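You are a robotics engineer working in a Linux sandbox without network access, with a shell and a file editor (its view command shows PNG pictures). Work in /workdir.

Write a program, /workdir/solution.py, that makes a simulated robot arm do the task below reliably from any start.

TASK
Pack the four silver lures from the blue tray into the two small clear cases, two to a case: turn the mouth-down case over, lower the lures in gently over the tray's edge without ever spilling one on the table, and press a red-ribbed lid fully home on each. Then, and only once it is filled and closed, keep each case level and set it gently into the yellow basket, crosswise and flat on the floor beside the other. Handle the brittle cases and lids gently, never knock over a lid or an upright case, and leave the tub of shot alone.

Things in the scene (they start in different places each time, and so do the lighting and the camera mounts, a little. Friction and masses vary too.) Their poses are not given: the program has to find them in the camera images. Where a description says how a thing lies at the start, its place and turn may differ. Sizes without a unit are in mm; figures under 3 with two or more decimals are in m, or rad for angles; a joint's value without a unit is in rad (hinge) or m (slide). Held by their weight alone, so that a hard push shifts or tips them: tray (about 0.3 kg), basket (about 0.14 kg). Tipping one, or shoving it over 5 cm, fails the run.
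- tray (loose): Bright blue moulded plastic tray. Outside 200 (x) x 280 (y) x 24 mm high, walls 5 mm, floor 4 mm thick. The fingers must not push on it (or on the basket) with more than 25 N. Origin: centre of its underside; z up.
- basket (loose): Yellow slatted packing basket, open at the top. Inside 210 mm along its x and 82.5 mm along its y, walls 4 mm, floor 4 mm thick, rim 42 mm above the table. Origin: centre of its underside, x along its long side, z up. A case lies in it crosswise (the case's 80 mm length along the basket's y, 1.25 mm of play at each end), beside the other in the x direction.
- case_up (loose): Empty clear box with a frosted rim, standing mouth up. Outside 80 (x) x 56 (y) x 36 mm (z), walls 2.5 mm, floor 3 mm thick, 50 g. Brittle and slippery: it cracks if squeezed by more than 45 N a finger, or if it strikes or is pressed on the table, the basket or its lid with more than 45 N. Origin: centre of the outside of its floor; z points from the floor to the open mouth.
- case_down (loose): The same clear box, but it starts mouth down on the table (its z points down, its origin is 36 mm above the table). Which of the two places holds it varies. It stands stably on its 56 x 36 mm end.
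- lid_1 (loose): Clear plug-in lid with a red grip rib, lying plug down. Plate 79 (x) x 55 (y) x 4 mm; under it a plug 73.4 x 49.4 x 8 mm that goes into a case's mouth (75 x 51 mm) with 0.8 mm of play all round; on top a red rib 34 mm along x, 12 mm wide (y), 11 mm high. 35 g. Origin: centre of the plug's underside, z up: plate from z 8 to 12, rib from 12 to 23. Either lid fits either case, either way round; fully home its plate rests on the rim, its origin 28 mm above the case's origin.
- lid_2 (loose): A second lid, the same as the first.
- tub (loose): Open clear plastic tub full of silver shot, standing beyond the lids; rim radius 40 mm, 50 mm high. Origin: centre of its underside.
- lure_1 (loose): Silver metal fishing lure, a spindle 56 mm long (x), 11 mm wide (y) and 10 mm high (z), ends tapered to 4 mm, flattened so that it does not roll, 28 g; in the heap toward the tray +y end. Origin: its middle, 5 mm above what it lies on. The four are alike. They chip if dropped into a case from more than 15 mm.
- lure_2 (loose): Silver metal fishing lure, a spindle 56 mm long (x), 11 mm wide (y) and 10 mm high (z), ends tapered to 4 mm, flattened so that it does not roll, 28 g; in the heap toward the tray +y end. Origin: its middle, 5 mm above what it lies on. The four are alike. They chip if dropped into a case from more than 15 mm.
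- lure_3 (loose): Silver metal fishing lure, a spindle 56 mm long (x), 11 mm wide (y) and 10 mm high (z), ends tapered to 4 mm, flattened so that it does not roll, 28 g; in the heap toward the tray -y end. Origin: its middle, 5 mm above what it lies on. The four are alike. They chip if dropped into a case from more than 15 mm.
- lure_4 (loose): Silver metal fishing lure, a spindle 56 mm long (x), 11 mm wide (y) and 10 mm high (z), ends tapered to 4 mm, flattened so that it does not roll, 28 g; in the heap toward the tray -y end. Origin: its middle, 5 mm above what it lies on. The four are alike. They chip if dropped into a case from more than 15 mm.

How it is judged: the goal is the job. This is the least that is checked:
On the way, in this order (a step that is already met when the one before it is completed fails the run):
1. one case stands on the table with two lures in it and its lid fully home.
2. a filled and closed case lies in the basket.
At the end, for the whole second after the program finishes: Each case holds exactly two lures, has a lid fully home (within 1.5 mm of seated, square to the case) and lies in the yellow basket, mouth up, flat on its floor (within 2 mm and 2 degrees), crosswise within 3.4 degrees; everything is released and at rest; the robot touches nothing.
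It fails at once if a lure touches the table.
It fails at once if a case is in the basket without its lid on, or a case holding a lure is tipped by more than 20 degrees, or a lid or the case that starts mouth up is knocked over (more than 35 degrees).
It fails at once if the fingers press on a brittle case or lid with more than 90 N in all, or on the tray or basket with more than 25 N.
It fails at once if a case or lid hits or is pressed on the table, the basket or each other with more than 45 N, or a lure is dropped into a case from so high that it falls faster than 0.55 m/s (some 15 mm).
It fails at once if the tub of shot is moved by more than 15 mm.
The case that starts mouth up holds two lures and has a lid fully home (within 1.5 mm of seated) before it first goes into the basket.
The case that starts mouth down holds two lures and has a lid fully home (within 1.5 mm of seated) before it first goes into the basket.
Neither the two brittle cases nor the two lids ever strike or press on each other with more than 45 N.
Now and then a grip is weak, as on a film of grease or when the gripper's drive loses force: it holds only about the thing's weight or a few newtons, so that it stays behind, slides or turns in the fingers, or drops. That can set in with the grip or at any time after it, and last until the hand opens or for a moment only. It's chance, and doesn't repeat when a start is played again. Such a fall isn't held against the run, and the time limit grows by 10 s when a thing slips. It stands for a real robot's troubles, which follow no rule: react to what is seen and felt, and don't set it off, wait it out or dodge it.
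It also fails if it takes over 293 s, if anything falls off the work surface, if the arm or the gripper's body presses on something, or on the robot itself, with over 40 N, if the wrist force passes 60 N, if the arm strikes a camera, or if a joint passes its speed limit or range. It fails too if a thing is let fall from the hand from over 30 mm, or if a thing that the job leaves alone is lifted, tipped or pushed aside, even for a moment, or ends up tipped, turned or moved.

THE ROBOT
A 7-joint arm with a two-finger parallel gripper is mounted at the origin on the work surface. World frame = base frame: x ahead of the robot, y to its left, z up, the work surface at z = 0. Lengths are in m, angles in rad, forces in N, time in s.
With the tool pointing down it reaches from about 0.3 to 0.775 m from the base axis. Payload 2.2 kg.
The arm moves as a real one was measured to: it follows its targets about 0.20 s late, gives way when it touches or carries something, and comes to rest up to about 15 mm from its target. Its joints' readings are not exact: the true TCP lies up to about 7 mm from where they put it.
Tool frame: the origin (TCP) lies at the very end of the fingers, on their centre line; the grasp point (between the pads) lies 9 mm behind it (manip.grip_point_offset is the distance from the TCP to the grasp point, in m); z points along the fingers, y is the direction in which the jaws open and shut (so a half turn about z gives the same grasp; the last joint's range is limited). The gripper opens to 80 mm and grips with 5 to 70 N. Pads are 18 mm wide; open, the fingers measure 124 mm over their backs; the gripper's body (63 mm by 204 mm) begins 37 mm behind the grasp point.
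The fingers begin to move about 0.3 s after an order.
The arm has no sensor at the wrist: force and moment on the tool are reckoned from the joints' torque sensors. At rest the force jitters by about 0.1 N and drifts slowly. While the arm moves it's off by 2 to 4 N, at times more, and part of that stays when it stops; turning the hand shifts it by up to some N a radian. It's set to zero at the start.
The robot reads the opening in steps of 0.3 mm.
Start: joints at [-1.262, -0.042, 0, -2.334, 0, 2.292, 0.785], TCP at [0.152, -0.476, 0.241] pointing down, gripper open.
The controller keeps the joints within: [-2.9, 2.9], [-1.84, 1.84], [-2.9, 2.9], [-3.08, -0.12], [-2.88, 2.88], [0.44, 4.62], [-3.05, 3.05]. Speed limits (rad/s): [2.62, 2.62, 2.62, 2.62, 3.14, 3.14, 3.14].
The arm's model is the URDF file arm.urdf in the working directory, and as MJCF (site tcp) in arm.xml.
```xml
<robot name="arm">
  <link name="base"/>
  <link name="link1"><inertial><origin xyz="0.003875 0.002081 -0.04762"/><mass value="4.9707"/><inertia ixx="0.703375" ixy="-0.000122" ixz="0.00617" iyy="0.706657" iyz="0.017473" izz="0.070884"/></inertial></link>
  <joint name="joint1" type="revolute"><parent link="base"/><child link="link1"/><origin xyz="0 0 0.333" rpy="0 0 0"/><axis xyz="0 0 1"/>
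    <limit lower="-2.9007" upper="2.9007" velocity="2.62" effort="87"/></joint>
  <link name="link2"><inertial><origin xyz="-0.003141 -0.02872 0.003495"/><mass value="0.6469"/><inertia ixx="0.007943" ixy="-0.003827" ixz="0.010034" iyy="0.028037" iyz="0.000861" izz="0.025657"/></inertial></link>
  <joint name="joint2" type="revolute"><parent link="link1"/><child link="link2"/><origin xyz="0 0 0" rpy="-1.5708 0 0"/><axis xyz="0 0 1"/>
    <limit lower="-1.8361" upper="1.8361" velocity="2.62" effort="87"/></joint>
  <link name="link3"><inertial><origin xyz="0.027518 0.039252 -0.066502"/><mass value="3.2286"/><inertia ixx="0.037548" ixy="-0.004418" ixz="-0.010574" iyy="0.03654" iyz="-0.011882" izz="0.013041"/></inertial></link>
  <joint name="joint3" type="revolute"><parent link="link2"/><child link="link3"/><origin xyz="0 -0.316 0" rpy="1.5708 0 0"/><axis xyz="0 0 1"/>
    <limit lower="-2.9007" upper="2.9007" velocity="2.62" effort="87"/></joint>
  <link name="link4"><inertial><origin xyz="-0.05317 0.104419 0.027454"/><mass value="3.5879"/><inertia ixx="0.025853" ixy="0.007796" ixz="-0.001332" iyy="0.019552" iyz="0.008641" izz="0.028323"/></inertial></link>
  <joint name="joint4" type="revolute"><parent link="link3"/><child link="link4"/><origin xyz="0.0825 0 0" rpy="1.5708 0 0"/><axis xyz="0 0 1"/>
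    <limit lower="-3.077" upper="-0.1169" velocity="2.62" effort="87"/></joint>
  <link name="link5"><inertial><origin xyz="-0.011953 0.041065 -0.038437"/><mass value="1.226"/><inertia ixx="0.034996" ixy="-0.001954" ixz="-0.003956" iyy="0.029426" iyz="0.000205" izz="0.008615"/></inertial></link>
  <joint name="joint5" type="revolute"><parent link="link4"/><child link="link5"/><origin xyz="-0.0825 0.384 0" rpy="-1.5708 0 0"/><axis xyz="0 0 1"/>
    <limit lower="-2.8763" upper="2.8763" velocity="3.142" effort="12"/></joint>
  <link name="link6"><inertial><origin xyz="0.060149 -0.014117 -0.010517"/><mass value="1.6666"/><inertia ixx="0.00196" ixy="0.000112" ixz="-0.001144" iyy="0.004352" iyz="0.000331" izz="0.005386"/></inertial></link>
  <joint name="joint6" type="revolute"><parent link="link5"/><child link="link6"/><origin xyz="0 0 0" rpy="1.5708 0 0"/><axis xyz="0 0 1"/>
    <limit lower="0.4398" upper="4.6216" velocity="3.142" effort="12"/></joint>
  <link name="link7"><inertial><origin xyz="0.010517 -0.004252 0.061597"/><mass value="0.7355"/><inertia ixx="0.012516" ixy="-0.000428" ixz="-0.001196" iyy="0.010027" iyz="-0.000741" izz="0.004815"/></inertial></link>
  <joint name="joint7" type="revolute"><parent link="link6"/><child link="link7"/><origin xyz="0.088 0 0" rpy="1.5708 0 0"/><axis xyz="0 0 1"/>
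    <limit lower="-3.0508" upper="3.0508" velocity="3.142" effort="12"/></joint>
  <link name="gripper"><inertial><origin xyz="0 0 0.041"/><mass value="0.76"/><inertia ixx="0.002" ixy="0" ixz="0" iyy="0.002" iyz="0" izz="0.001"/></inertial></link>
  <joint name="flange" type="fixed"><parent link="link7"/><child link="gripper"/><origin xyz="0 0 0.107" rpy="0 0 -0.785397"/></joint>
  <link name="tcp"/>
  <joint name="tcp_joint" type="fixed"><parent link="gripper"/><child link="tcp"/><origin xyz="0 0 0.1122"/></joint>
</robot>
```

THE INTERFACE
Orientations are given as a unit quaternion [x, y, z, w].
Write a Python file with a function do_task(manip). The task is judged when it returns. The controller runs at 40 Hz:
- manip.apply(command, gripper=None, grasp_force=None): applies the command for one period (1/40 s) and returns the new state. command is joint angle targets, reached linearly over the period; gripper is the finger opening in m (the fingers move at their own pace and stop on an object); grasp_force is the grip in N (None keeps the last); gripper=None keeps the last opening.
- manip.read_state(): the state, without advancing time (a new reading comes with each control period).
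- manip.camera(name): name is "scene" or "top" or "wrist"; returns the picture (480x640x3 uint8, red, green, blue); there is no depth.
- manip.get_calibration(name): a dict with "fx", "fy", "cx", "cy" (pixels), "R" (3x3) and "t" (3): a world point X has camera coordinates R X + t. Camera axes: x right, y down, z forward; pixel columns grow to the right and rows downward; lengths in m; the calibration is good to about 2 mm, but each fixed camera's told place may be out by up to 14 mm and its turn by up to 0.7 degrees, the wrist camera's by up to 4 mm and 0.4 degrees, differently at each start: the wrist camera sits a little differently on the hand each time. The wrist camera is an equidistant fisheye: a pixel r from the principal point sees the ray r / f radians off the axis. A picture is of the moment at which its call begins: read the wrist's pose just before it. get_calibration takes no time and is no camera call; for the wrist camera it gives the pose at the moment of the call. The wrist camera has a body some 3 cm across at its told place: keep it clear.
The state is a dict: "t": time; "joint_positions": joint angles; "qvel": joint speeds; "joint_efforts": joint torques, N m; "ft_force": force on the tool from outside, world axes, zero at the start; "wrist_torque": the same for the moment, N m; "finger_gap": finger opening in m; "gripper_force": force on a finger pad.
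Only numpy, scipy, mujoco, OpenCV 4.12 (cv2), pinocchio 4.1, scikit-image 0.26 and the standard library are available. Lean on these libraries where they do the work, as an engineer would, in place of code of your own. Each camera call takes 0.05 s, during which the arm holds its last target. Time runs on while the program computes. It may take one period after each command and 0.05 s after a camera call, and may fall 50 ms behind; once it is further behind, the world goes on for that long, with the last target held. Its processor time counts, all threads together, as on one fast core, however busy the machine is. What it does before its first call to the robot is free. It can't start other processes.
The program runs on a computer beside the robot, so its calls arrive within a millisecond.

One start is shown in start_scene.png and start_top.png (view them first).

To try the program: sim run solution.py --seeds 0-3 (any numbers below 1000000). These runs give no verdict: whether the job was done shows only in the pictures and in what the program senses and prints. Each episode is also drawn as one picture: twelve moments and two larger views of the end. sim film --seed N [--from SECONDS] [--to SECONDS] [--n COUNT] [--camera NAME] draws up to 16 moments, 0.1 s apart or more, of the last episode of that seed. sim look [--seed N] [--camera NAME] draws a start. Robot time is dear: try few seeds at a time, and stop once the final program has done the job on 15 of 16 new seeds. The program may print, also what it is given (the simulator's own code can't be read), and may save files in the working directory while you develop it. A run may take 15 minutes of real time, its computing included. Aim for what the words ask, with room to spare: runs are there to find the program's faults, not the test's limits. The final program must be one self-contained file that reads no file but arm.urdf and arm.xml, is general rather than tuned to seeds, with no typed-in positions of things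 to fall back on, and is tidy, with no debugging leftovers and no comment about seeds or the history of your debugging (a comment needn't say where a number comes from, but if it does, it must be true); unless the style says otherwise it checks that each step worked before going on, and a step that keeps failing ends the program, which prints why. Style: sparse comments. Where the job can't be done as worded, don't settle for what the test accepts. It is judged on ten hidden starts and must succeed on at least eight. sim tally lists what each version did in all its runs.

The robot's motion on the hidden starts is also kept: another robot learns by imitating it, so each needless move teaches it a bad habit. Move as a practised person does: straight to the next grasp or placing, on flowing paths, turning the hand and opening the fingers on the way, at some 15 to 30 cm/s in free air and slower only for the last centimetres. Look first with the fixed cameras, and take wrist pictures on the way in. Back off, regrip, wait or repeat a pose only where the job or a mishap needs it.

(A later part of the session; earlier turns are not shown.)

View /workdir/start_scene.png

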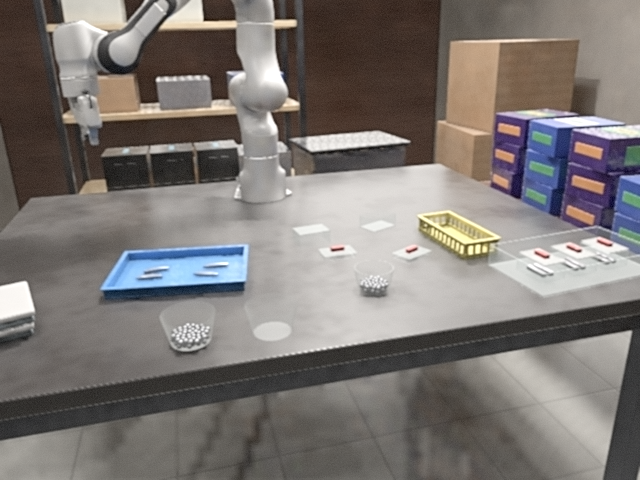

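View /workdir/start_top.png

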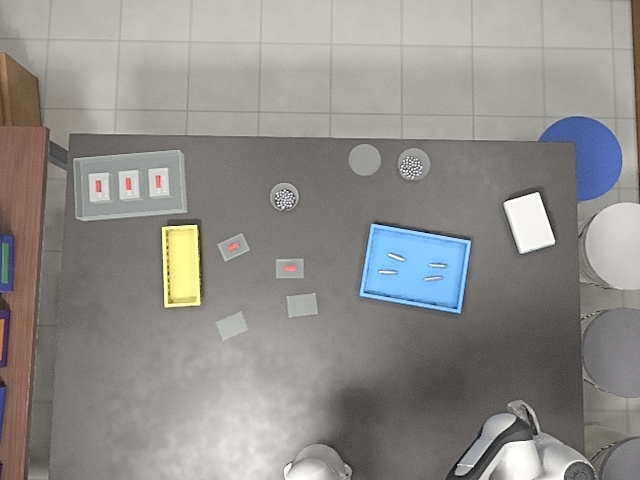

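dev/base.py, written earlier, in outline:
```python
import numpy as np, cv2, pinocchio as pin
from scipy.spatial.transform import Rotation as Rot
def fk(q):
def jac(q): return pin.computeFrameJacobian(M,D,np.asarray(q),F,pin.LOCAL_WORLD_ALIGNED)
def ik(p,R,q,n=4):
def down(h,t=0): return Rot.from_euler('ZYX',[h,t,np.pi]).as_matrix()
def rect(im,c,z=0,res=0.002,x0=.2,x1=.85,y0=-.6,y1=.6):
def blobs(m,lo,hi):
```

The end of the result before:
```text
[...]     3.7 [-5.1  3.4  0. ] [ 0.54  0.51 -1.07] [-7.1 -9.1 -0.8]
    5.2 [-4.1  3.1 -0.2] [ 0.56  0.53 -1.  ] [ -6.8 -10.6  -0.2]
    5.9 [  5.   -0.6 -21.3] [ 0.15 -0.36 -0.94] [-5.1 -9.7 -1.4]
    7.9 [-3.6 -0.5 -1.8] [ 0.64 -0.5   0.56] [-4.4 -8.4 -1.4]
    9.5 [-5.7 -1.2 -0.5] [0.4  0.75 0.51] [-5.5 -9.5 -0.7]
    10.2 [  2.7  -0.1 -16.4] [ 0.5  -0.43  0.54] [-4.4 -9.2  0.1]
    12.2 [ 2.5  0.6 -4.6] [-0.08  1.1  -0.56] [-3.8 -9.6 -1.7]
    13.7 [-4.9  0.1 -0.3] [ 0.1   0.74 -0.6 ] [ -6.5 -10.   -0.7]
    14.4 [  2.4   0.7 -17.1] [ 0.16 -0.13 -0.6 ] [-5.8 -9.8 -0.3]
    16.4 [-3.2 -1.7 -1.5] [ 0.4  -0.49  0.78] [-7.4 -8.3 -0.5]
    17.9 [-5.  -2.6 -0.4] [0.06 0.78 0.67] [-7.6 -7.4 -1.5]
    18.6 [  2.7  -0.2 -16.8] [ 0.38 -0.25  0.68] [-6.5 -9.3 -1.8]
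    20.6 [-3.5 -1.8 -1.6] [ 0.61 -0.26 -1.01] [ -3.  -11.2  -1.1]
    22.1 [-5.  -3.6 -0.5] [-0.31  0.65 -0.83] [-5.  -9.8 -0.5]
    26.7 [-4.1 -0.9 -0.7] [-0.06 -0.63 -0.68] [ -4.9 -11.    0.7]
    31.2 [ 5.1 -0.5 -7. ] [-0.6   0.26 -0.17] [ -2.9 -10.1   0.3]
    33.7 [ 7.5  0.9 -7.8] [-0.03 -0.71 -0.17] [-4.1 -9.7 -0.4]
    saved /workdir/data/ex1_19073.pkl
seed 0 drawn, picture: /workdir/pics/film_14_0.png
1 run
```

```bash
cd /workdir; python3 - <<'E'
import pickle,cv2,numpy as np
d=pickle.load(open('data/ex1_19073.pkl','rb'))
w=[p['im'] for p in d['pics'] if p['name']=='wrist']
print(len(w))
cv2.imwrite('pics/m0.png',np.vstack([np.hstack(w[i:i+2]) for i in (1,3,5)])[...,::-1])
cv2.imwrite('pics/m1.png',np.vstack([np.hstack(w[i:i+2]) for i in (7,9)])[...,::-1])
E
python3 -c "import matplotlib"
```

View /workdir/pics/m0.png

View /workdir/pics/m1.png

```text
12
Traceback (most recent call last):
  File "<string>", line 1, in <module>
    import matplotlib
ModuleNotFoundError: No module named 'matplotlib'
```

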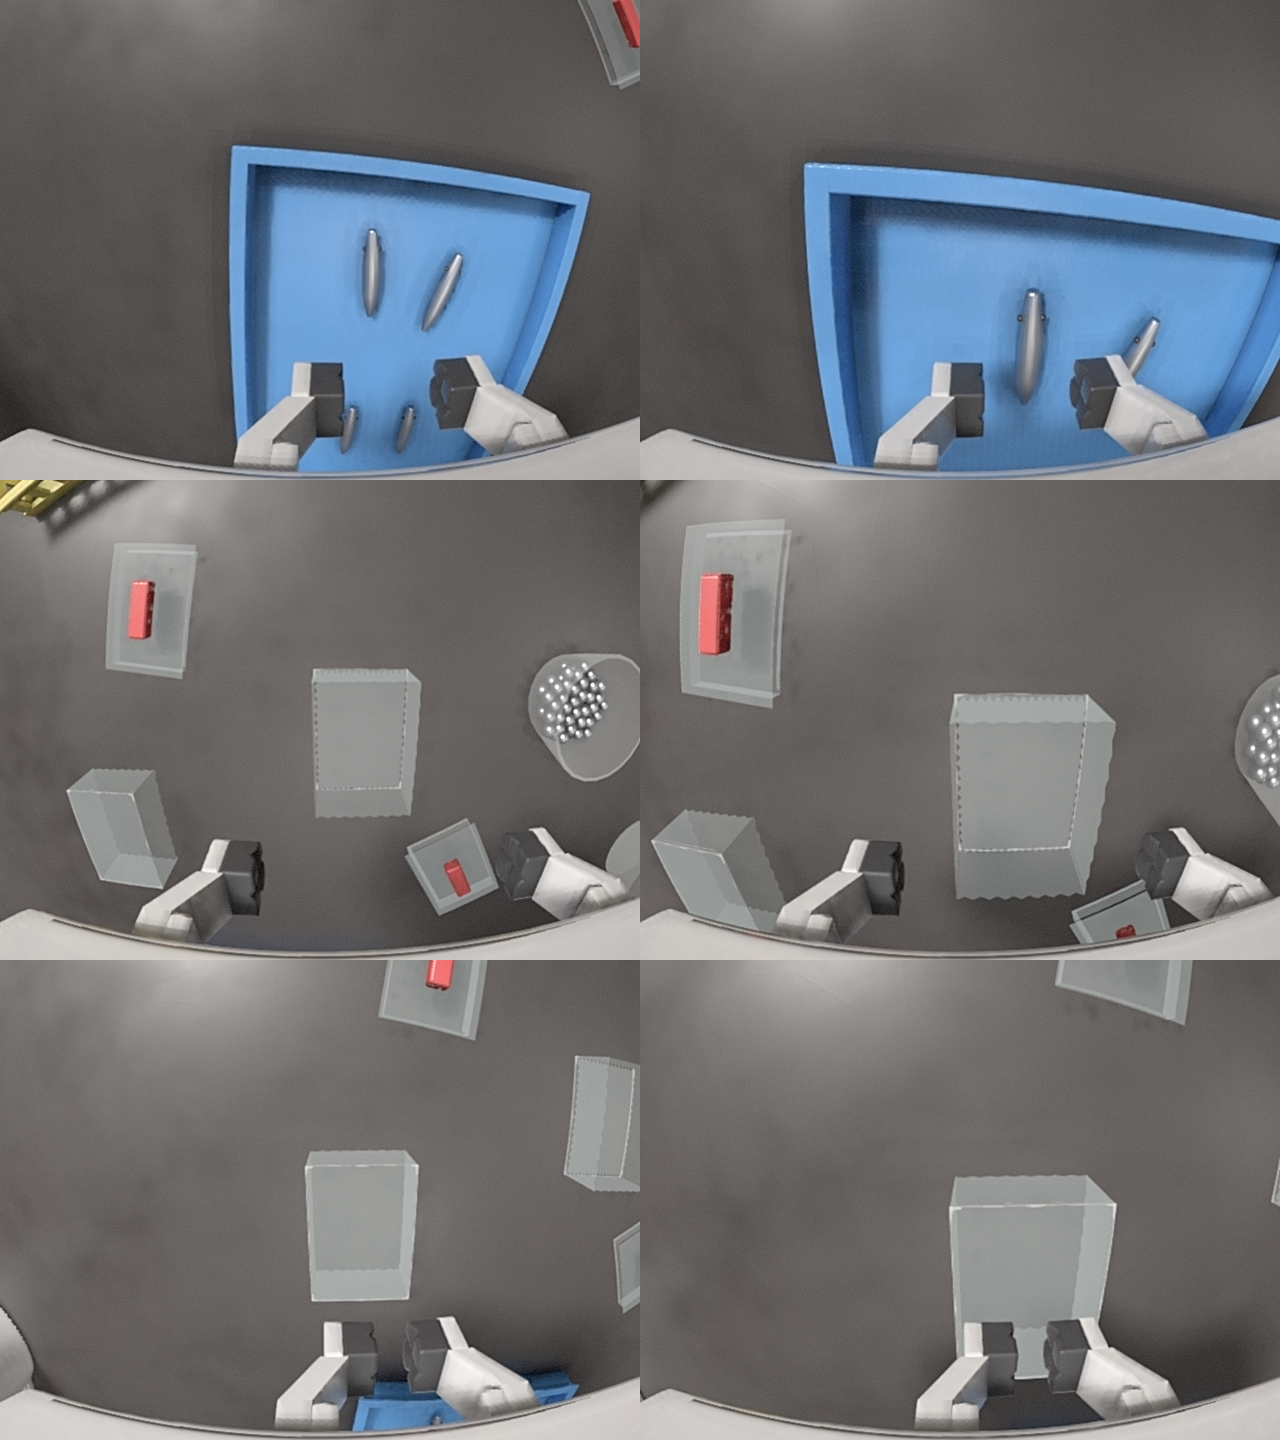

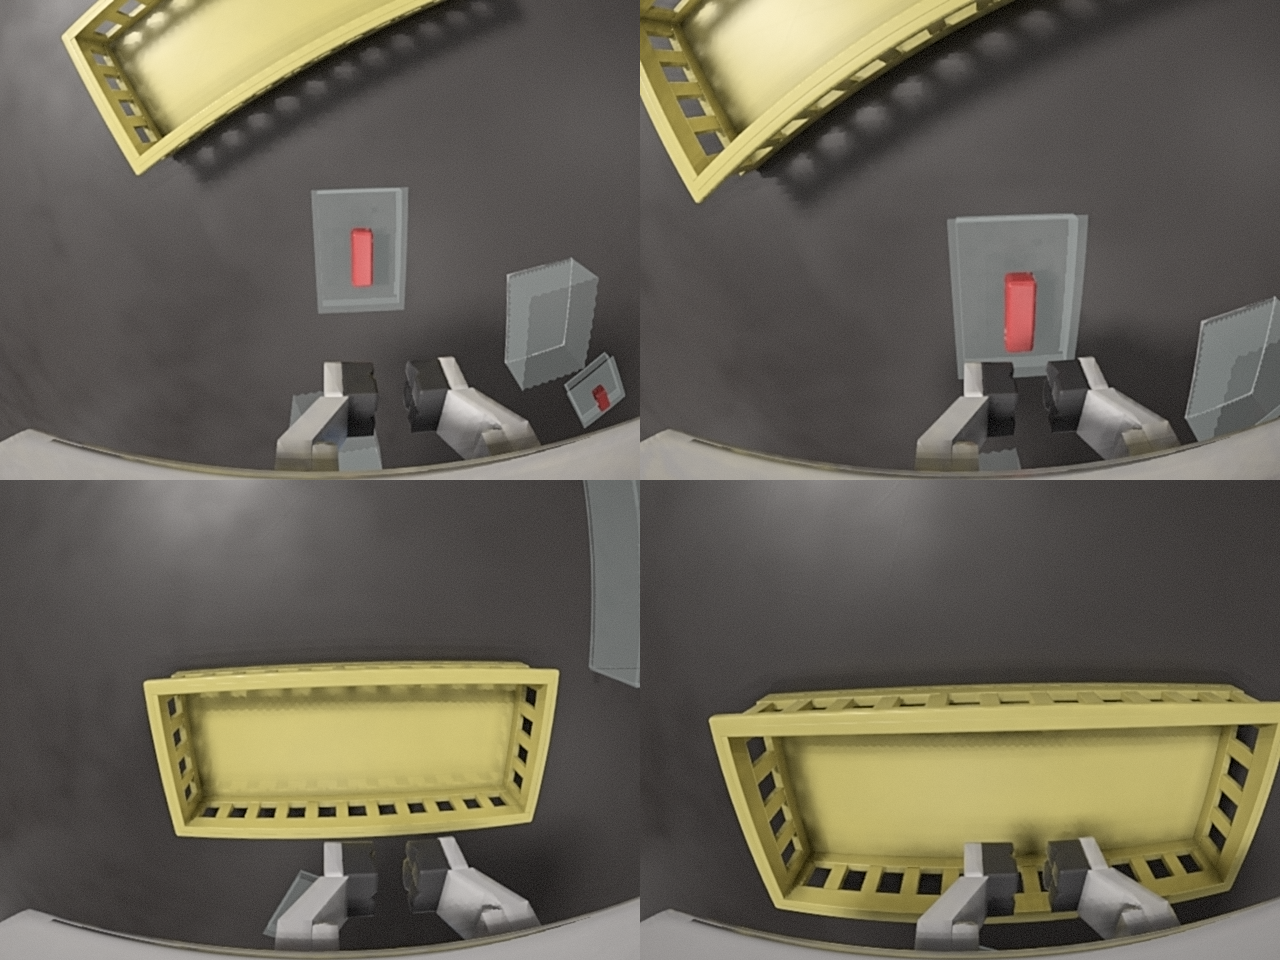

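```bash
cd /workdir; cat > dev/plot.py <<'E'
import numpy as np,cv2
C=[(0,0,255),(0,160,0),(255,0,0),(0,160,200),(200,0,200),(160,160,0),(0,0,0)]
def plot(t,rows,fn,W=1500,H=200):
    out=[]
    for name,Y in rows:
        Y=np.asarray(Y,float).reshape(len(t),-1); im=np.full((H,W,3),255,'u1'); lo,hi=np.nanmin(Y),np.nanmax(Y)+1e-9
        X=(t-t[0])/(t[-1]-t[0])*(W-1); fy=lambda y:(H-8)-(y-lo)/(hi-lo)*(H-16)
        step=max(1,int((t[-1]-t[0])/25))
        for s in range(int(t[0])+1,int(t[-1])+1,step):
            x=int((s-t[0])/(t[-1]-t[0])*W); cv2.line(im,(x,0),(x,H),(225,)*3); cv2.putText(im,str(s),(x,H-2),0,.35,(90,)*3)
        if lo<0<hi: cv2.line(im,(0,int(fy(0))),(W,int(fy(0))),(170,)*3)
        for k in range(Y.shape[1]): cv2.polylines(im,[(np.c_[X,fy(Y[:,k])]*16).astype('i4')],False,C[k%7],1,cv2.LINE_AA,4)
        cv2.putText(im,'%s [%.4g, %.4g]'%(name,lo,hi),(5,14),0,.5,(0,0,0)); im[-1]=0; out.append(im)
    cv2.imwrite(fn,np.vstack(out))
E
cat > dev/id.py <<'E'
from base import *; from plot import plot
import pickle
np.set_printoptions(precision=4,suppress=True,linewidth=150)
d=pickle.load(open('data/ex1_19073.pkl','rb')); L=d['log']
g=lambda k:np.array([l[k] for l in L]); t=g('t');q=g('joint_positions');c=g('cmd');v=g('qvel');tau=g('joint_efforts')
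grav=np.array([pin.computeGeneralizedGravity(M,D,x).copy() for x in q])
e=c-q
plot(t,[('e-.2v %d'%j,np.c_[e[:,j]-.2*v[:,j],np.clip(v[:,j]*.1,-.01,.01)]) for j in range(7)]+[('ft',g('ft_force'))],'pics/m0.png',H=170)
a=np.gradient(v,t,axis=0)
for j in range(7):
  for dl in (0,.025,.05,.075):
    cd=np.interp(t-dl,t,c[:,j]); m=abs(v[:,j])>.008
    A=np.c_[v[:,j],np.sign(v[:,j]),a[:,j],np.ones(len(t))][m]; y=(cd-q[:,j])[m]
    x=np.linalg.lstsq(A,y,rcond=None)[0]; print(j,dl,x,np.std(A@x-y).round(5))
print(np.std(np.diff(q[-10:],axis=0),axis=0))
p=d['pics'][3]; a,B=fk(p['st']['joint_positions']); cal=p['cal']; print(B.T@(-cal['R'].T@cal['t']-a), B.T@cal['R'].T)
print(g('finger_gap')[:50])
E
python3 dev/id.py
```

View /workdir/pics/m0.png

```text
0 0 [0.1596 0.0071 0.0139 0.0071] 0.00393
0 0.025 [0.1364 0.0069 0.0104 0.0069] 0.00381
0 0.05 [0.1128 0.0068 0.0074 0.0068] 0.00377
0 0.075 [0.0888 0.0067 0.005  0.0067] 0.00378
1 0 [ 0.2136  0.0202  0.024  -0.0072] 0.00754
1 0.025 [ 0.1982  0.0192  0.0197 -0.0073] 0.00669
1 0.05 [ 0.1813  0.0183  0.0154 -0.0073] 0.00619
1 0.075 [ 0.1629  0.0175  0.0113 -0.0073] 0.006
2 0 [ 0.1762  0.0049  0.0167 -0.0107] 0.00238
2 0.025 [ 0.1608  0.0048  0.0142 -0.0107] 0.00228
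2 0.05 [ 0.1442  0.0047  0.0117 -0.0108] 0.00221
2 0.075 [ 0.1261  0.0046  0.0092 -0.0108] 0.00217
3 0 [ 0.2424  0.0178  0.0213 -0.0021] 0.01048
3 0.025 [ 0.2205  0.0176  0.016  -0.002 ] 0.01002
3 0.05 [ 0.1977  0.0175  0.0111 -0.002 ] 0.00966
3 0.075 [ 0.1741  0.0175  0.0066 -0.0019] 0.00939
4 0 [ 0.1645  0.0073  0.0073 -0.0073] 0.00015
4 0.025 [ 0.14    0.0074  0.0042 -0.0074] 0.0001
4 0.05 [ 0.1155  0.0074  0.0013 -0.0074] 7e-05
4 0.075 [ 0.0912  0.0074 -0.0014 -0.0074] 6e-05
5 0 [ 0.1867  0.0187  0.0167 -0.0045] 0.00678
5 0.025 [ 0.1706  0.018   0.0135 -0.0047] 0.00625
5 0.05 [ 0.1527  0.0173  0.0103 -0.0048] 0.00593
5 0.075 [ 0.1333  0.0168  0.0073 -0.0049] 0.00578
6 0 [ 0.2028  0.0146  0.0142 -0.0011] 0.00366
6 0.025 [ 0.1793  0.0143  0.01   -0.0008] 0.00334
6 0.05 [ 0.1554  0.0141  0.0061 -0.0006] 0.00317
6 0.075 [ 0.1311  0.0139  0.0027 -0.0004] 0.0031
[0. 0. 0. 0. 0. 0. 0.]
[ 0.0768 -0.0185 -0.0931] [[ 0.0005 -0.9347 -0.3553]
 [ 1.      0.0007 -0.0004]
 [ 0.0006 -0.3553  0.9347]]
[0.0806 0.0806 0.0806 0.0806 0.0806 0.0806 0.0806 0.0806 0.0806 0.0806 0.0806 0.0806 0.0797 0.0782 0.0763 0.0745 0.072  0.0695 0.0674 0.0649 0.0624
 0.0599 0.0575 0.0547 0.0522 0.0497 0.0473 0.0448 0.0423 0.0399 0.0374 0.0349 0.0328 0.0318 0.0309 0.0306 0.0303 0.0303 0.03   0.03   0.03   0.03
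 0.03   0.03   0.03   0.03   0.03   0.03   0.03   0.03  ]
```

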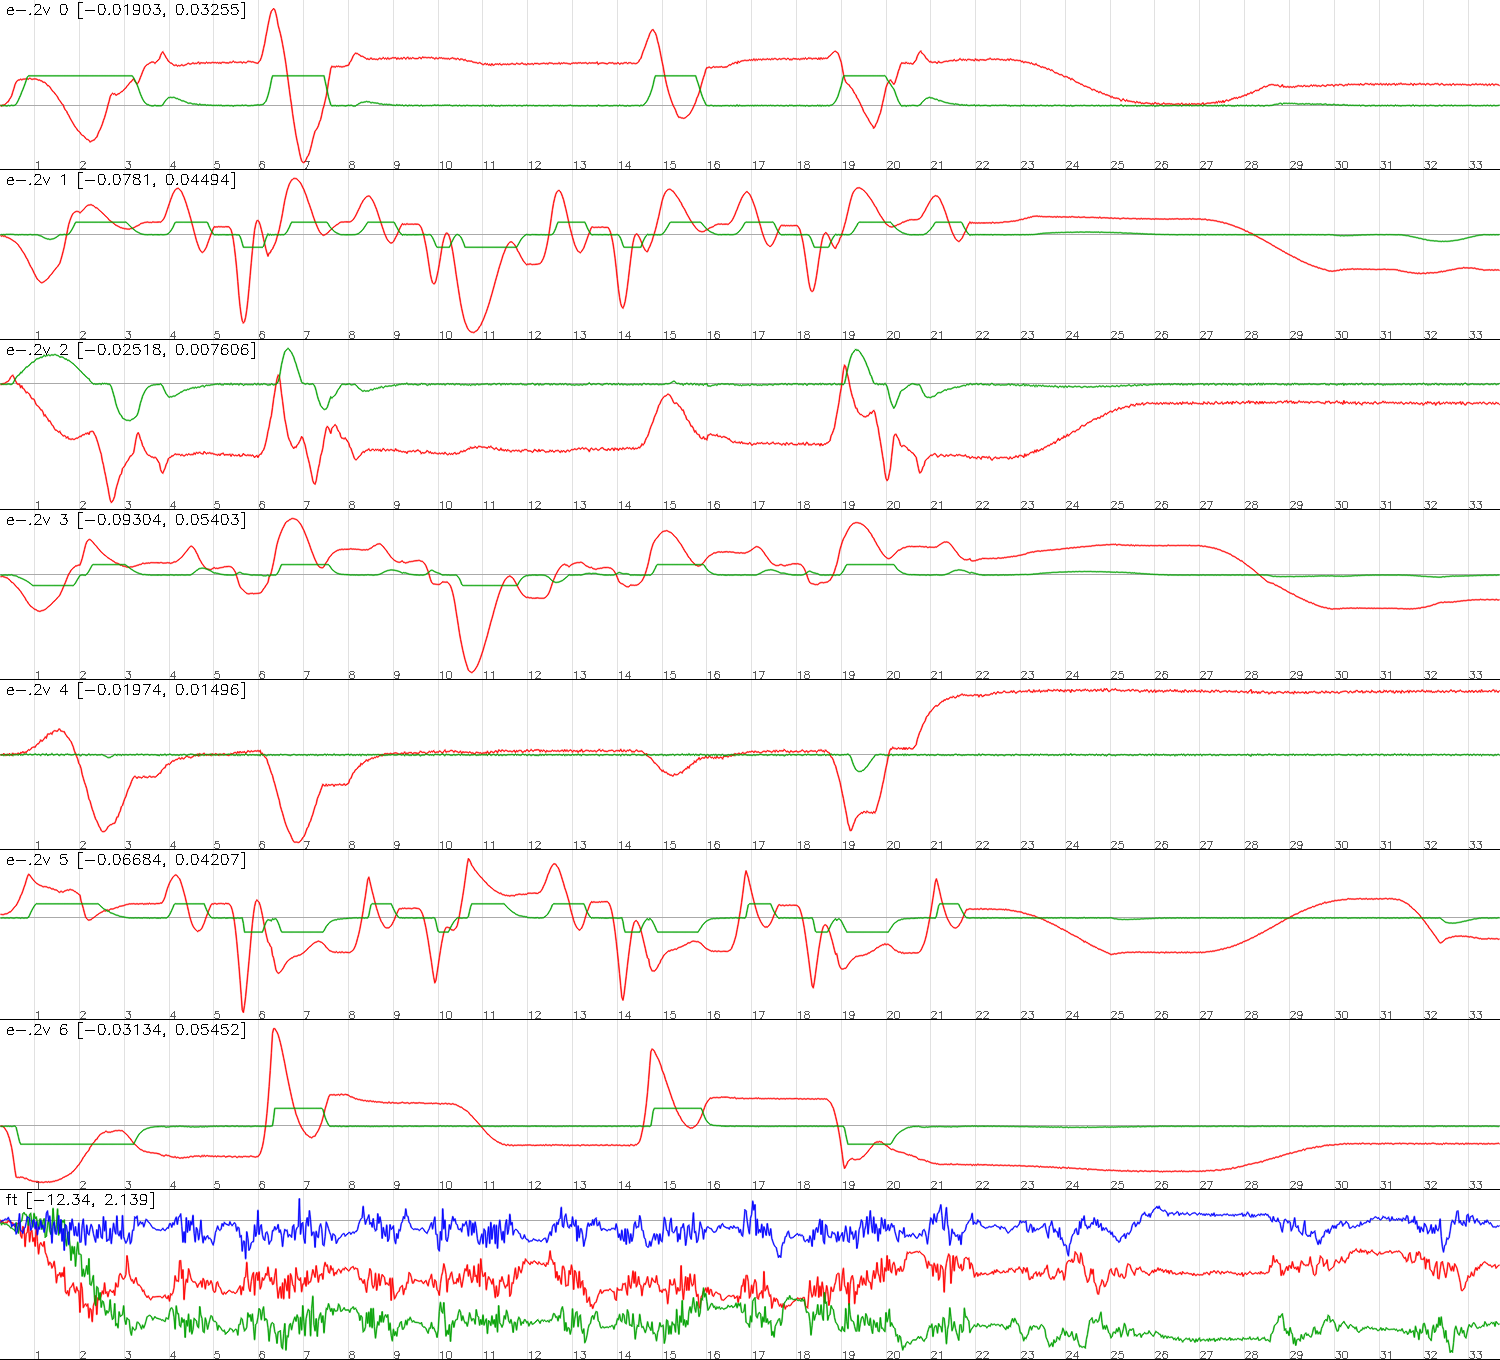

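```bash
cd /workdir; cat > dev/id2.py <<'E'
from base import *; from plot import plot
import pickle,sys
np.set_printoptions(precision=3,suppress=True,linewidth=150)
M.armature[:]=[.186,.12,.113,.0824,.0737,.0347,.0344]
d=pickle.load(open(sys.argv[1],'rb')); L=d['log']
g=lambda k:np.array([l[k] for l in L]); t=g('t');q=g('joint_positions');c=g('cmd');v=g('qvel');tau=g('joint_efforts')
a=np.gradient(v,t,axis=0)
grav=np.array([pin.computeGeneralizedGravity(M,D,x).copy() for x in q])
dyn=np.array([pin.rnea(M,D,*x).copy() for x in zip(q,v,a)])-grav
Js=np.array([jac(x) for x in q]); A1=np.einsum('nki,nkj->nij',Js[:,:3],Js[:,:3]);A2=np.einsum('nki,nkj->nij',Js[:,3:],Js[:,3:])
mv=lambda A,x:np.einsum('nij,nj->ni',A,x)
dg=lambda x:x[:,:,None]*np.eye(7)
ok=np.convolve(np.r_[0,np.diff(t)>.03],np.ones(7),'same')==0
for dl in (0,.0125,.025,.0375,.05,.075):
    e=np.array([np.interp(t-dl,t,c[:,j]) for j in range(7)]).T-q
    X=np.concatenate([dg(e),mv(A1,e)[...,None],mv(A2,e)[...,None],-dg(v),-mv(A1,v)[...,None],-mv(A2,v)[...,None],-dg(np.sign(v)),dg(v*0+1)],2)
    m=(abs(v)>.006)&ok[:,None]
    # scale fixed by the nominal stiffness prior
    P=np.zeros((7,X.shape[2])); P[:,:7]=np.eye(7)*1; y0=np.array([40,30,50,25,35,25,10])*1
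    x=np.linalg.lstsq(np.r_[X[m],P],np.r_[dyn[m],y0],rcond=None)[0]
    r=X@x-dyn; print(dl,np.std(r[m]),'\n K',x[:9],'\n D',x[9:18],'\n f',x[18:25],'\n b',x[25:])
    if dl==float(sys.argv[2]): fr=X[:,:,:18]@x[:18]-dyn
plot(t,[('fr %d'%j,np.c_[fr[:,j],np.clip(v[:,j]*20,-.3,.3),(tau-grav-dyn)[:,j]]) for j in range(7)],'pics/m0.png',H=190)
E
python3 dev/id2.py data/ex1_19073.pkl .025
```

View /workdir/pics/m0.png

```text
0 0.22811864296926834 
 K [ 39.914  29.762  49.981  21.639  34.999  24.353   9.481 171.852   8.976] 
 D [ 7.972  6.725  8.349  6.703  6.004  3.541  1.708 20.815  1.881] 
 f [0.359 0.848 0.581 0.568 0.295 0.618 0.312] 
 b [-0.359  0.625  0.08  -0.244  0.295 -0.074 -0.   ]
0.0125 0.20518550290944887 
 K [ 39.97   29.975  49.986  22.222  34.999  24.691   9.632 196.225   9.934] 
 D [ 7.499  6.636  8.252  6.618  5.264  3.312  1.637 22.802  1.935] 
 f [0.359 0.858 0.579 0.614 0.314 0.638 0.327] 
 b [-0.359  0.685  0.084 -0.282  0.314 -0.091  0.003]
0.025 0.18406230803251503 
 K [ 40.023  30.16   49.992  22.772  35.     24.997   9.767 224.152  10.724] 
 D [ 7.     6.557  8.077  6.514  4.404  3.063  1.57  24.918  1.929] 
 f [0.358 0.869 0.571 0.663 0.334 0.657 0.337] 
 b [-0.358  0.753  0.099 -0.325  0.334 -0.109  0.008]
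0.0375 0.17035783327151457 
 K [ 40.059  30.342  49.996  23.226  35.     25.257   9.866 253.371  11.202] 
 D [ 6.469  6.462  7.817  6.369  3.491  2.782  1.498 26.64   1.85 ] 
 f [0.355 0.88  0.557 0.712 0.352 0.673 0.342] 
 b [-0.355  0.822  0.122 -0.368  0.352 -0.126  0.014]
0.05 0.16650127882386997 
 K [ 40.091  30.508  50.     23.618  35.     25.483   9.939 285.618  11.409] 
 D [ 5.909  6.381  7.471  6.204  2.53   2.486  1.432 28.257  1.71 ] 
 f [0.35  0.891 0.537 0.761 0.37  0.686 0.341] 
 b [-0.35   0.897  0.157 -0.412  0.37  -0.145  0.021]
0.075 0.20120599692046542 
 K [ 40.125  30.803  50.005  24.081  34.999  25.805   9.996 348.93   11.205] 
 D [ 4.729  6.187  6.529  5.767  0.753  1.84   1.293 29.287  1.33 ] 
 f [0.335 0.905 0.485 0.847 0.398 0.702 0.326] 
 b [-0.335  1.042  0.245 -0.494  0.398 -0.178  0.038]
```

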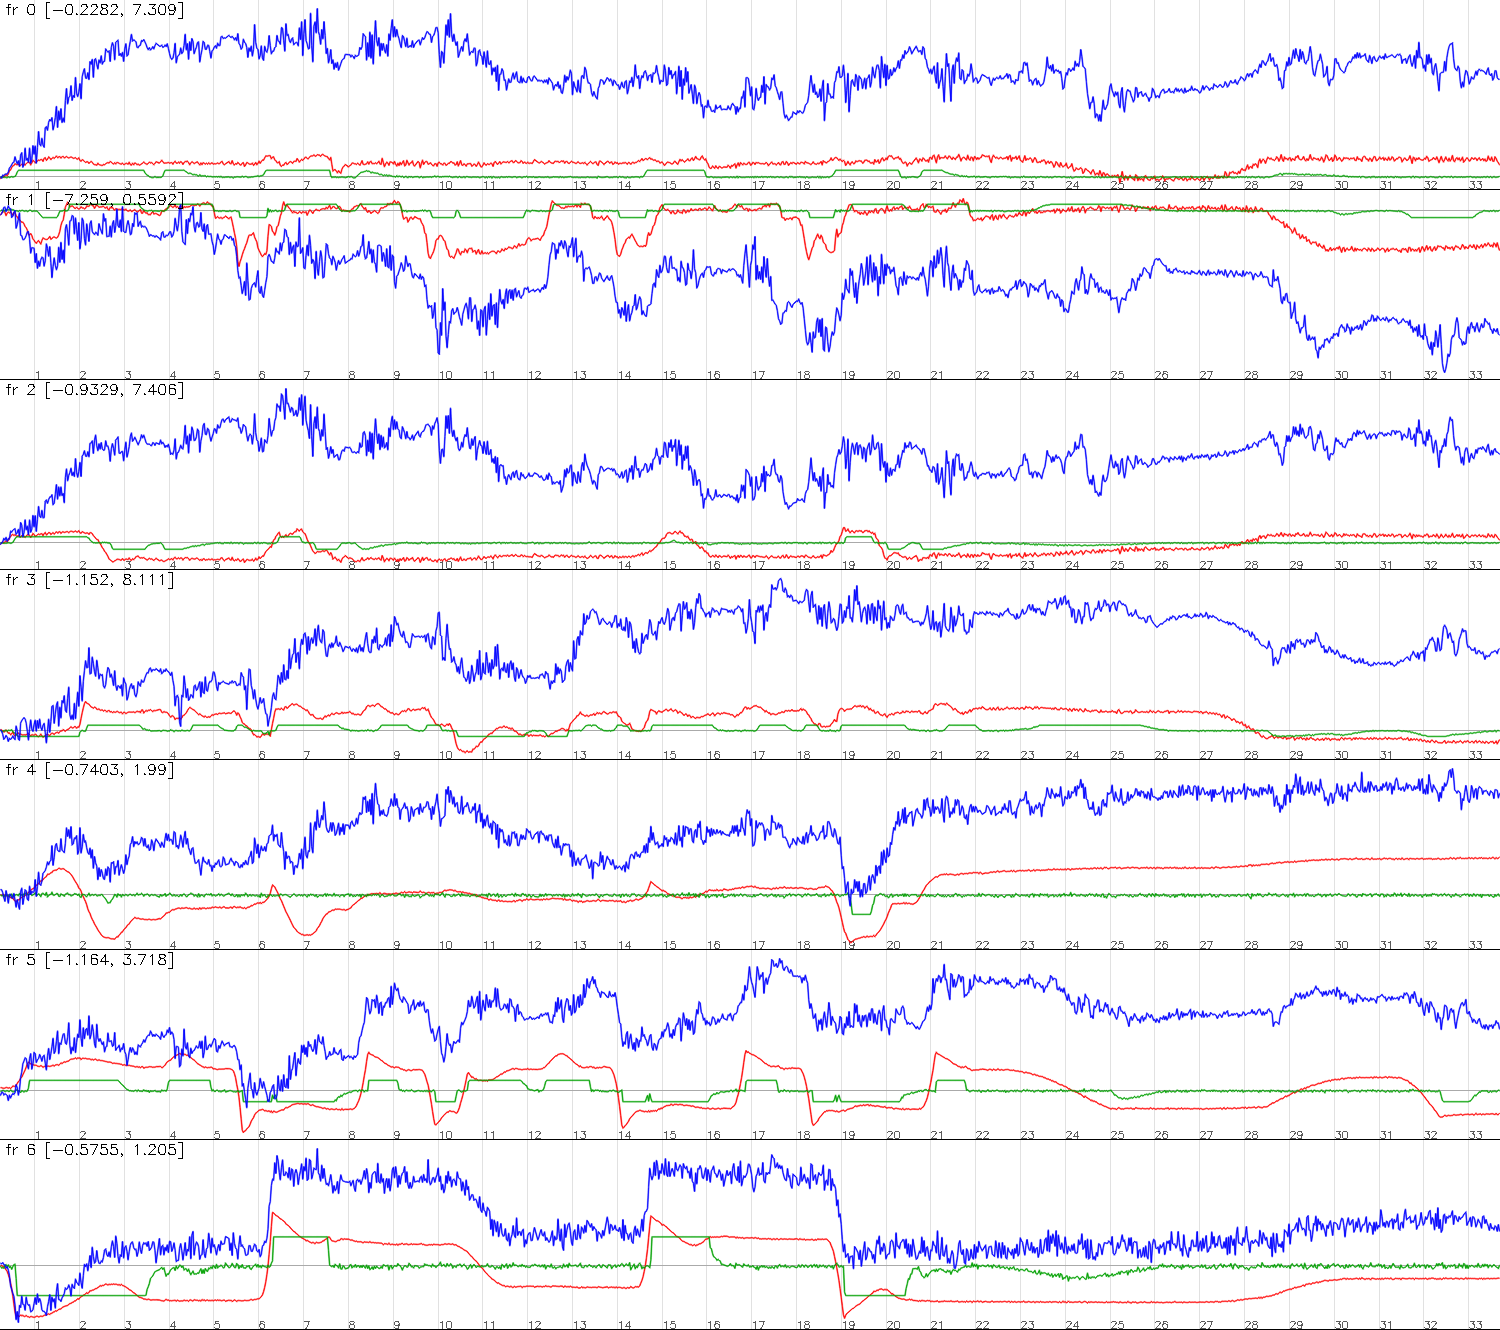

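```bash
cd /workdir; cat > dev/id3.py <<'E'
from base import *; from plot import plot
import pickle,sys
from scipy.signal import lfilter
np.set_printoptions(precision=3,suppress=True,linewidth=150)
M.armature[:]=[.186,.12,.113,.0824,.0737,.0347,.0344]
d=pickle.load(open(sys.argv[1],'rb')); L=d['log']
g=lambda k:np.array([l[k] for l in L]); t=g('t');q=g('joint_positions');c=g('cmd');v=g('qvel');tau=g('joint_efforts')
a=np.gradient(v,t,axis=0)
grav=np.array([pin.computeGeneralizedGravity(M,D,x).copy() for x in q])
dyn=np.array([pin.rnea(M,D,*x).copy() for x in zip(q,v,a)])-grav
Js=np.array([jac(x) for x in q]); A1=np.einsum('nki,nkj->nij',Js[:,:3],Js[:,:3]);A2=np.einsum('nki,nkj->nij',Js[:,3:],Js[:,3:])
mv=lambda A,x:np.einsum('nij,nj->ni',A,x)
dg=lambda x:x[:,:,None]*np.eye(7)
tt=np.arange(0,t[-1]+.01,.001); tk=np.c_[t-.02499,t].ravel(); ck=np.stack([np.r_[c[:1],c[:-1]],c],1).reshape(-1,7)
cf=np.array([np.interp(tt,tk,ck[:,j]) for j in range(7)]).T
best=9
for T in (1e-4,.02,.04,.06,.08,.1):
 al=np.exp(-.001/T); cc=lfilter([1-al],[1,-al],cf-cf[0],axis=0)+cf[0]
 for dl in (0,.01,.02,.03,.05):
    e=np.array([np.interp(t-dl,tt,cc[:,j]) for j in range(7)]).T-q
    X=np.concatenate([dg(e),mv(A1,e)[...,None],mv(A2,e)[...,None],-dg(v),-mv(A1,v)[...,None],-mv(A2,v)[...,None],-dg(np.sign(v)),dg(v*0+1)],2)
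    m=(abs(v)>.006)
    P=np.zeros((7,X.shape[2])); P[:,:7]=np.eye(7)*1; y0=np.array([40,30,50,25,35,25,10])*1
    x=np.linalg.lstsq(np.r_[X[m],P],np.r_[dyn[m],y0],rcond=None)[0]
    r=X@x-dyn; s=np.std(r[m]); print(T,dl,s.round(3),end=' | ')
    if s<best: best=s; B=(T,dl,x); fr=X[:,:,:18]@x[:18]-dyn
T,dl,x=B
print('\n',T,dl,'\n K',x[:9],'\n D',x[9:18],'\n f',x[18:25],'\n b',x[25:])
plot(t,[('fr %d'%j,np.c_[fr[:,j],np.clip(v[:,j]*20,-.3,.3),v[:,j]]) for j in range(7)],'pics/m0.png',H=190)
E
python3 dev/id3.py data/ex1_19073.pkl
```

View /workdir/pics/m0.png

```text
0.0001 0 0.228 | 0.0001 0.01 0.21 | 0.0001 0.02 0.192 | 0.0001 0.03 0.178 | 0.0001 0.05 0.166 | 0.02 0 0.195 | 0.02 0.01 0.18 | 0.02 0.02 0.17 | 0.02 0.03 0.166 | 0.02 0.05 0.186 | 0.04 0 0.173 | 0.04 0.01 0.167 | 0.04 0.02 0.169 | 0.04 0.03 0.18 | 0.04 0.05 0.225 | 0.06 0 0.168 | 0.06 0.01 0.174 | 0.06 0.02 0.187 | 0.06 0.03 0.208 | 0.06 0.05 0.265 | 0.08 0 0.177 | 0.08 0.01 0.191 | 0.08 0.02 0.212 | 0.08 0.03 0.237 | 0.08 0.05 0.295 | 0.1 0 0.194 | 0.1 0.01 0.212 | 0.1 0.02 0.235 | 0.1 0.03 0.26 | 0.1 0.05 0.314 | 
 0.02 0.03 
 K [ 40.082  30.51   49.999  23.576  35.     25.464   9.93  281.779  11.409] 
 D [ 5.937  6.354  7.513  6.197  2.619  2.489  1.426 27.756  1.721] 
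 f [0.351 0.89  0.541 0.756 0.366 0.684 0.342] 
 b [-0.351  0.888  0.15  -0.407  0.366 -0.143  0.02 ]
```

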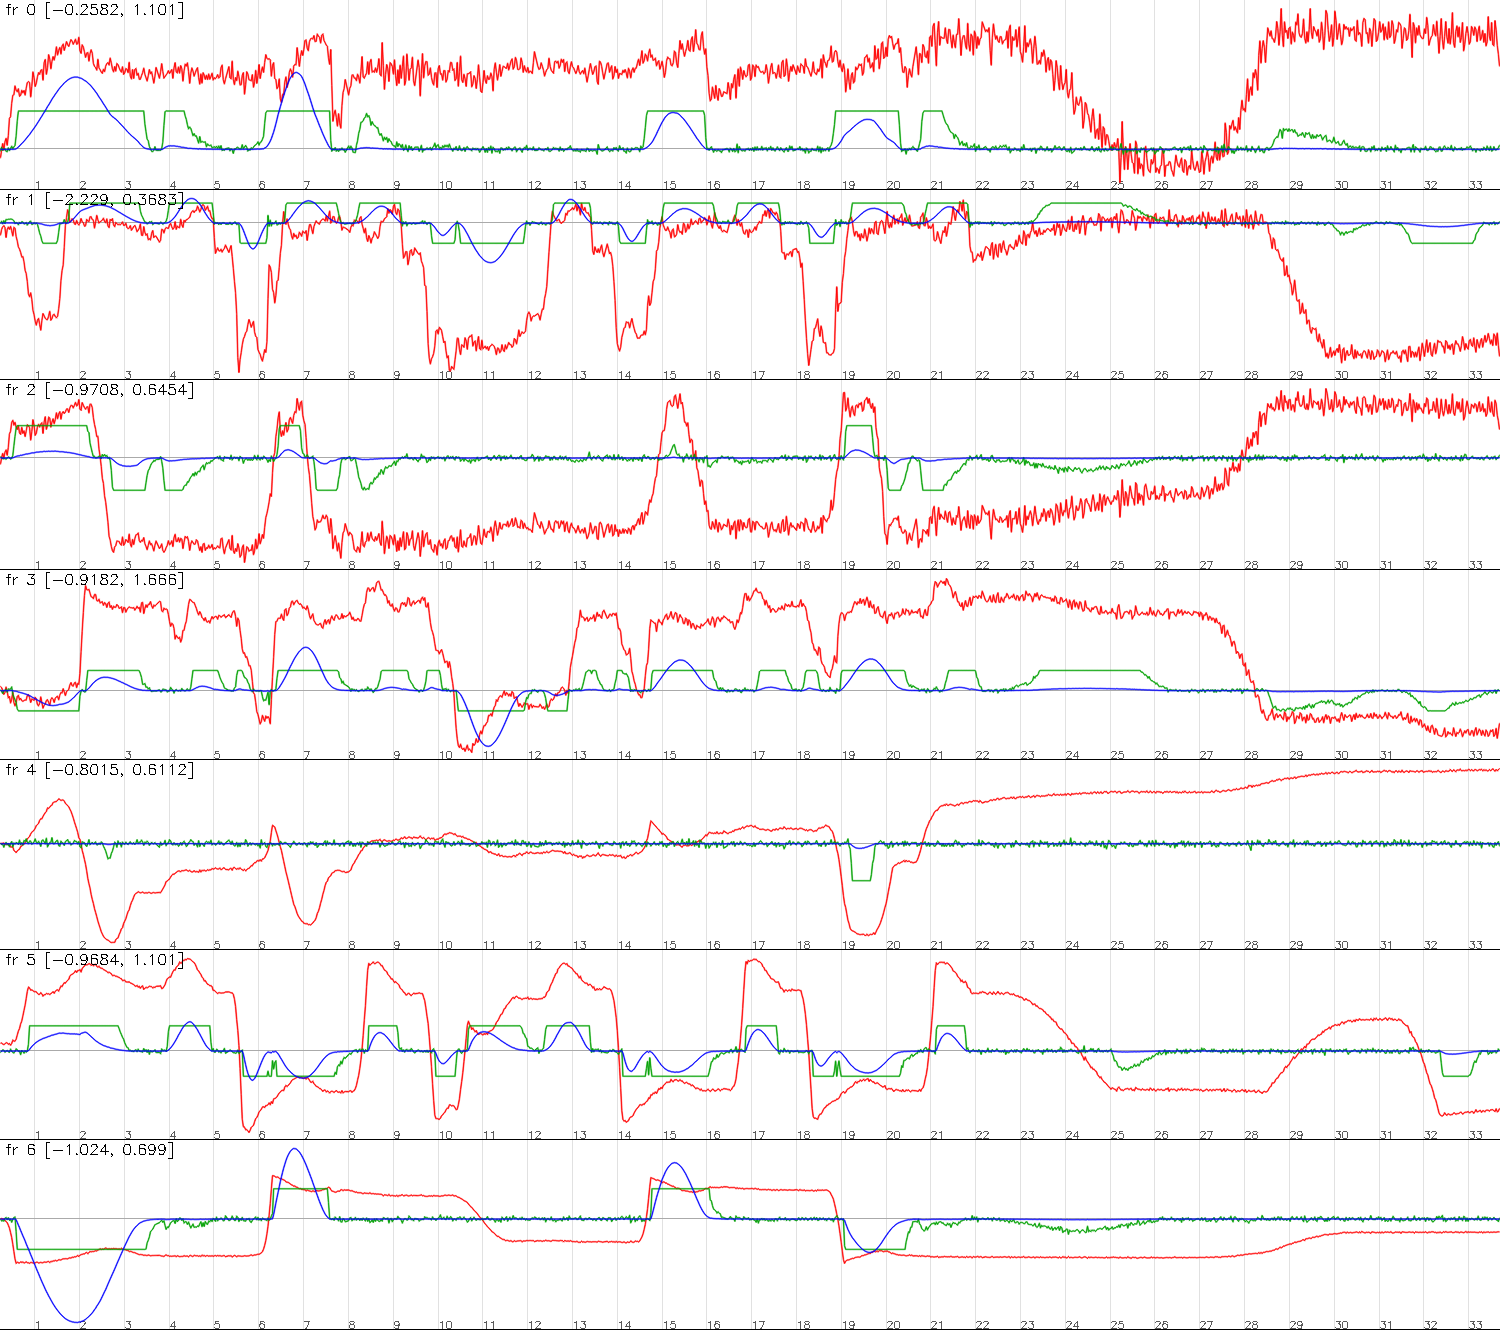

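```bash
cd /workdir; sed -i 's/P\[:,:7\]=np.eye(7)\*1; y0=np.array(\[40,30,50,25,35,25,10\])\*1/W=np.array([1,1,1,.05,1,.05,1]);P[:,:7]=np.diag(W); y0=np.array([40,30,50,25,35,25,10])*W/' dev/id3.py; python3 dev/id3.py data/ex1_19073.pkl | tail -5
cat > dev/id4.py <<'E'
exec(open('/workdir/dev/id3.py').read().split('best=9')[0])
from scipy.optimize import least_squares
m=abs(v)>.006
for T,dl in ((1e-4,.025),(1e-4,.035),(1e-4,.05),(.02,.02),(.04,.01),(.04,0)):
  al=np.exp(-.001/T); cc=lfilter([1-al],[1,-al],cf-cf[0],axis=0)+cf[0]
  e=np.array([np.interp(t-dl,tt,cc[:,j]) for j in range(7)]).T-q
  for kx,kr in ((400,15),(750,15),(300,10)):
    y=dyn-e*[40,30,50,25,35,25,10]-kx*mv(A1,e)-kr*mv(A2,e)
    X=np.concatenate([-dg(v),-mv(A1,v)[...,None],-mv(A2,v)[...,None],-dg(np.sign(v)),dg(v*0+1),-dg(a),-dg(np.sign(v)*np.minimum(abs(v),.1)*10)],2)
    x=np.linalg.lstsq(X[m],y[m],rcond=None)[0]; r=X@x-y
    print(T,dl,kx,r[m].std().round(3),x[:9],x[9:16],x[23:30],x[30:],sep=' ')
E
python3 dev/id4.py data/ex1_19073.pkl
```

```text
 0.02 0.03 
 K [ 40.057  30.433  49.987   9.821  35.     35.401   9.929 286.71   10.118] 
 D [ 5.783  6.303  7.606  3.442  2.467  4.041  1.457 29.078  1.511] 
 f [0.346 0.892 0.511 0.52  0.362 0.842 0.318] 
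 b [-0.346  0.895  0.192 -0.441  0.362 -0.095  0.023]
0.0001 0.025 400 0.262 [ 7.321  7.021  0.147  7.364  0.039  2.506  1.598 49.047  2.663] [0.435 1.097 0.638 1.056 0.386 0.786 0.422] [ 0.936  0.567  1.348  0.619  0.146 -0.073  0.14 ] [-0.145 -0.1    1.465 -0.064  0.388 -0.019 -0.014]
0.0001 0.025 750 0.629 [ 7.405  7.062  0.273  7.523  0.015  1.479  1.718 99.746  2.573] [0.54  1.444 0.66  1.664 0.441 0.921 0.41 ] [ 2.829  1.818  4.278  1.149 -0.219 -0.46   0.14 ] [-0.367  0.026  2.729  0.135  0.148 -0.027 -0.015]
0.0001 0.025 300 0.184 [ 7.135  6.792  0.107  7.269  0.037  2.921  1.685 35.974  1.764] [0.388 0.981 0.577 0.872 0.345 0.687 0.343] [0.365 0.197 0.525 0.461 0.075 0.046 0.114] [-0.106 -0.089  1.07  -0.09   0.367 -0.029 -0.03 ]
0.0001 0.035 400 0.24 [ 6.881  6.881  0.132  7.187  0.032  2.356  1.53  46.052  2.492] [0.426 1.064 0.611 1.05  0.396 0.785 0.414] [ 0.71   0.442  1.06   0.487  0.042 -0.078  0.106] [-0.16  -0.079  1.321 -0.112  0.321 -0.029 -0.01 ]
0.0001 0.035 750 0.583 [ 6.928  6.984  0.251  7.392  0.01   1.353  1.671 93.996  2.386] [0.524 1.391 0.614 1.651 0.454 0.925 0.4  ] [ 2.459  1.628  3.801  0.943 -0.304 -0.439  0.106] [-0.39   0.065  2.515  0.056  0.1   -0.048 -0.011]
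0.0001 0.035 300 0.171 [ 6.71   6.637  0.095  7.08   0.031  2.763  1.613 33.742  1.647] [0.381 0.954 0.556 0.869 0.353 0.684 0.338] [ 0.185  0.09   0.3    0.35  -0.008  0.034  0.085] [-0.119 -0.074  0.955 -0.128  0.312 -0.036 -0.028]
0.0001 0.05 400 0.217 [ 6.221  6.671  0.11   6.92   0.022  2.133  1.429 41.563  2.236] [0.413 1.014 0.57  1.042 0.412 0.783 0.403] [ 0.37   0.255  0.628  0.289 -0.114 -0.085  0.054] [-0.182 -0.048  1.104 -0.183  0.221 -0.044 -0.004]
0.0001 0.05 750 0.524 [ 6.213  6.866  0.219  7.195  0.003  1.164  1.601 85.378  2.107] [0.501 1.31  0.545 1.631 0.475 0.931 0.386] [ 1.904  1.344  3.087  0.635 -0.433 -0.409  0.054] [-0.425  0.124  2.193 -0.063  0.027 -0.078 -0.005]
0.0001 0.05 300 0.162 [ 6.072  6.405  0.078  6.796  0.023  2.527  1.504 30.397  1.472] [0.371 0.913 0.525 0.863 0.366 0.68  0.329] [-0.086 -0.069 -0.038  0.183 -0.132  0.018  0.043] [-0.138 -0.052  0.783 -0.185  0.231 -0.046 -0.024]
0.02 0.02 400 0.232 [ 6.685  6.8    0.127  7.093  0.029  2.278  1.496 44.584  2.418] [0.423 1.051 0.602 1.048 0.399 0.784 0.412] [ 0.632  0.387  0.954  0.438  0.003 -0.081  0.093] [-0.164 -0.071  1.266 -0.127  0.294 -0.034 -0.009]
0.02 0.02 750 0.566 [ 6.721  6.926  0.244  7.312  0.008  1.287  1.644 91.193  2.306] [0.519 1.37  0.599 1.646 0.458 0.926 0.397] [ 2.331  1.544  3.628  0.868 -0.338 -0.432  0.094] [-0.397  0.08   2.436  0.031  0.078 -0.056 -0.01 ]
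0.02 0.02 300 0.168 [ 6.52   6.551  0.091  6.983  0.029  2.681  1.576 32.645  1.596] [0.379 0.943 0.549 0.867 0.356 0.683 0.336] [ 0.123  0.044  0.216  0.308 -0.04   0.029  0.075] [-0.123 -0.068  0.91  -0.14   0.29  -0.038 -0.027]
0.04 0.01 400 0.222 [ 6.259  6.593  0.117  6.863  0.024  2.088  1.413 41.164  2.254] [0.419 1.027 0.585 1.045 0.403 0.782 0.408] [ 0.506  0.276  0.772  0.351 -0.071 -0.087  0.071] [-0.174 -0.055  1.169 -0.151  0.239 -0.042 -0.007]
0.04 0.01 750 0.539 [ 6.279  6.762  0.231  7.102  0.003  1.121  1.573 84.686  2.134] [0.51  1.331 0.571 1.637 0.464 0.928 0.392] [ 2.123  1.373  3.331  0.734 -0.403 -0.42   0.072] [-0.412  0.109  2.305 -0.01   0.033 -0.073 -0.009]
0.04 0.01 300 0.163 [ 6.103  6.335  0.083  6.749  0.024  2.481  1.491 30.087  1.486] [0.375 0.924 0.536 0.865 0.358 0.681 0.333] [ 0.024 -0.051  0.071  0.234 -0.1    0.018  0.057] [-0.131 -0.057  0.828 -0.159  0.243 -0.044 -0.027]
0.04 0 400 0.238 [ 6.696  6.741  0.131  7.045  0.03   2.241  1.481 44.19   2.425] [0.427 1.059 0.612 1.05  0.393 0.784 0.415] [ 0.72   0.397  1.045  0.477  0.029 -0.082  0.104] [-0.159 -0.075  1.306 -0.105  0.304 -0.032 -0.011]
0.04 0 750 0.577 [ 6.75   6.851  0.251  7.241  0.008  1.252  1.621 90.491  2.319] [0.525 1.383 0.616 1.649 0.451 0.924 0.401] [ 2.473  1.557  3.782  0.93  -0.32  -0.439  0.105] [-0.388  0.071  2.508  0.067  0.081 -0.054 -0.012]
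0.04 0 300 0.17 [ 6.526  6.497  0.094  6.941  0.03   2.643  1.564 32.343  1.602] [0.382 0.95  0.557 0.868 0.351 0.683 0.338] [ 0.194  0.052  0.285  0.34  -0.02   0.029  0.084] [-0.118 -0.072  0.938 -0.122  0.296 -0.037 -0.029]
```

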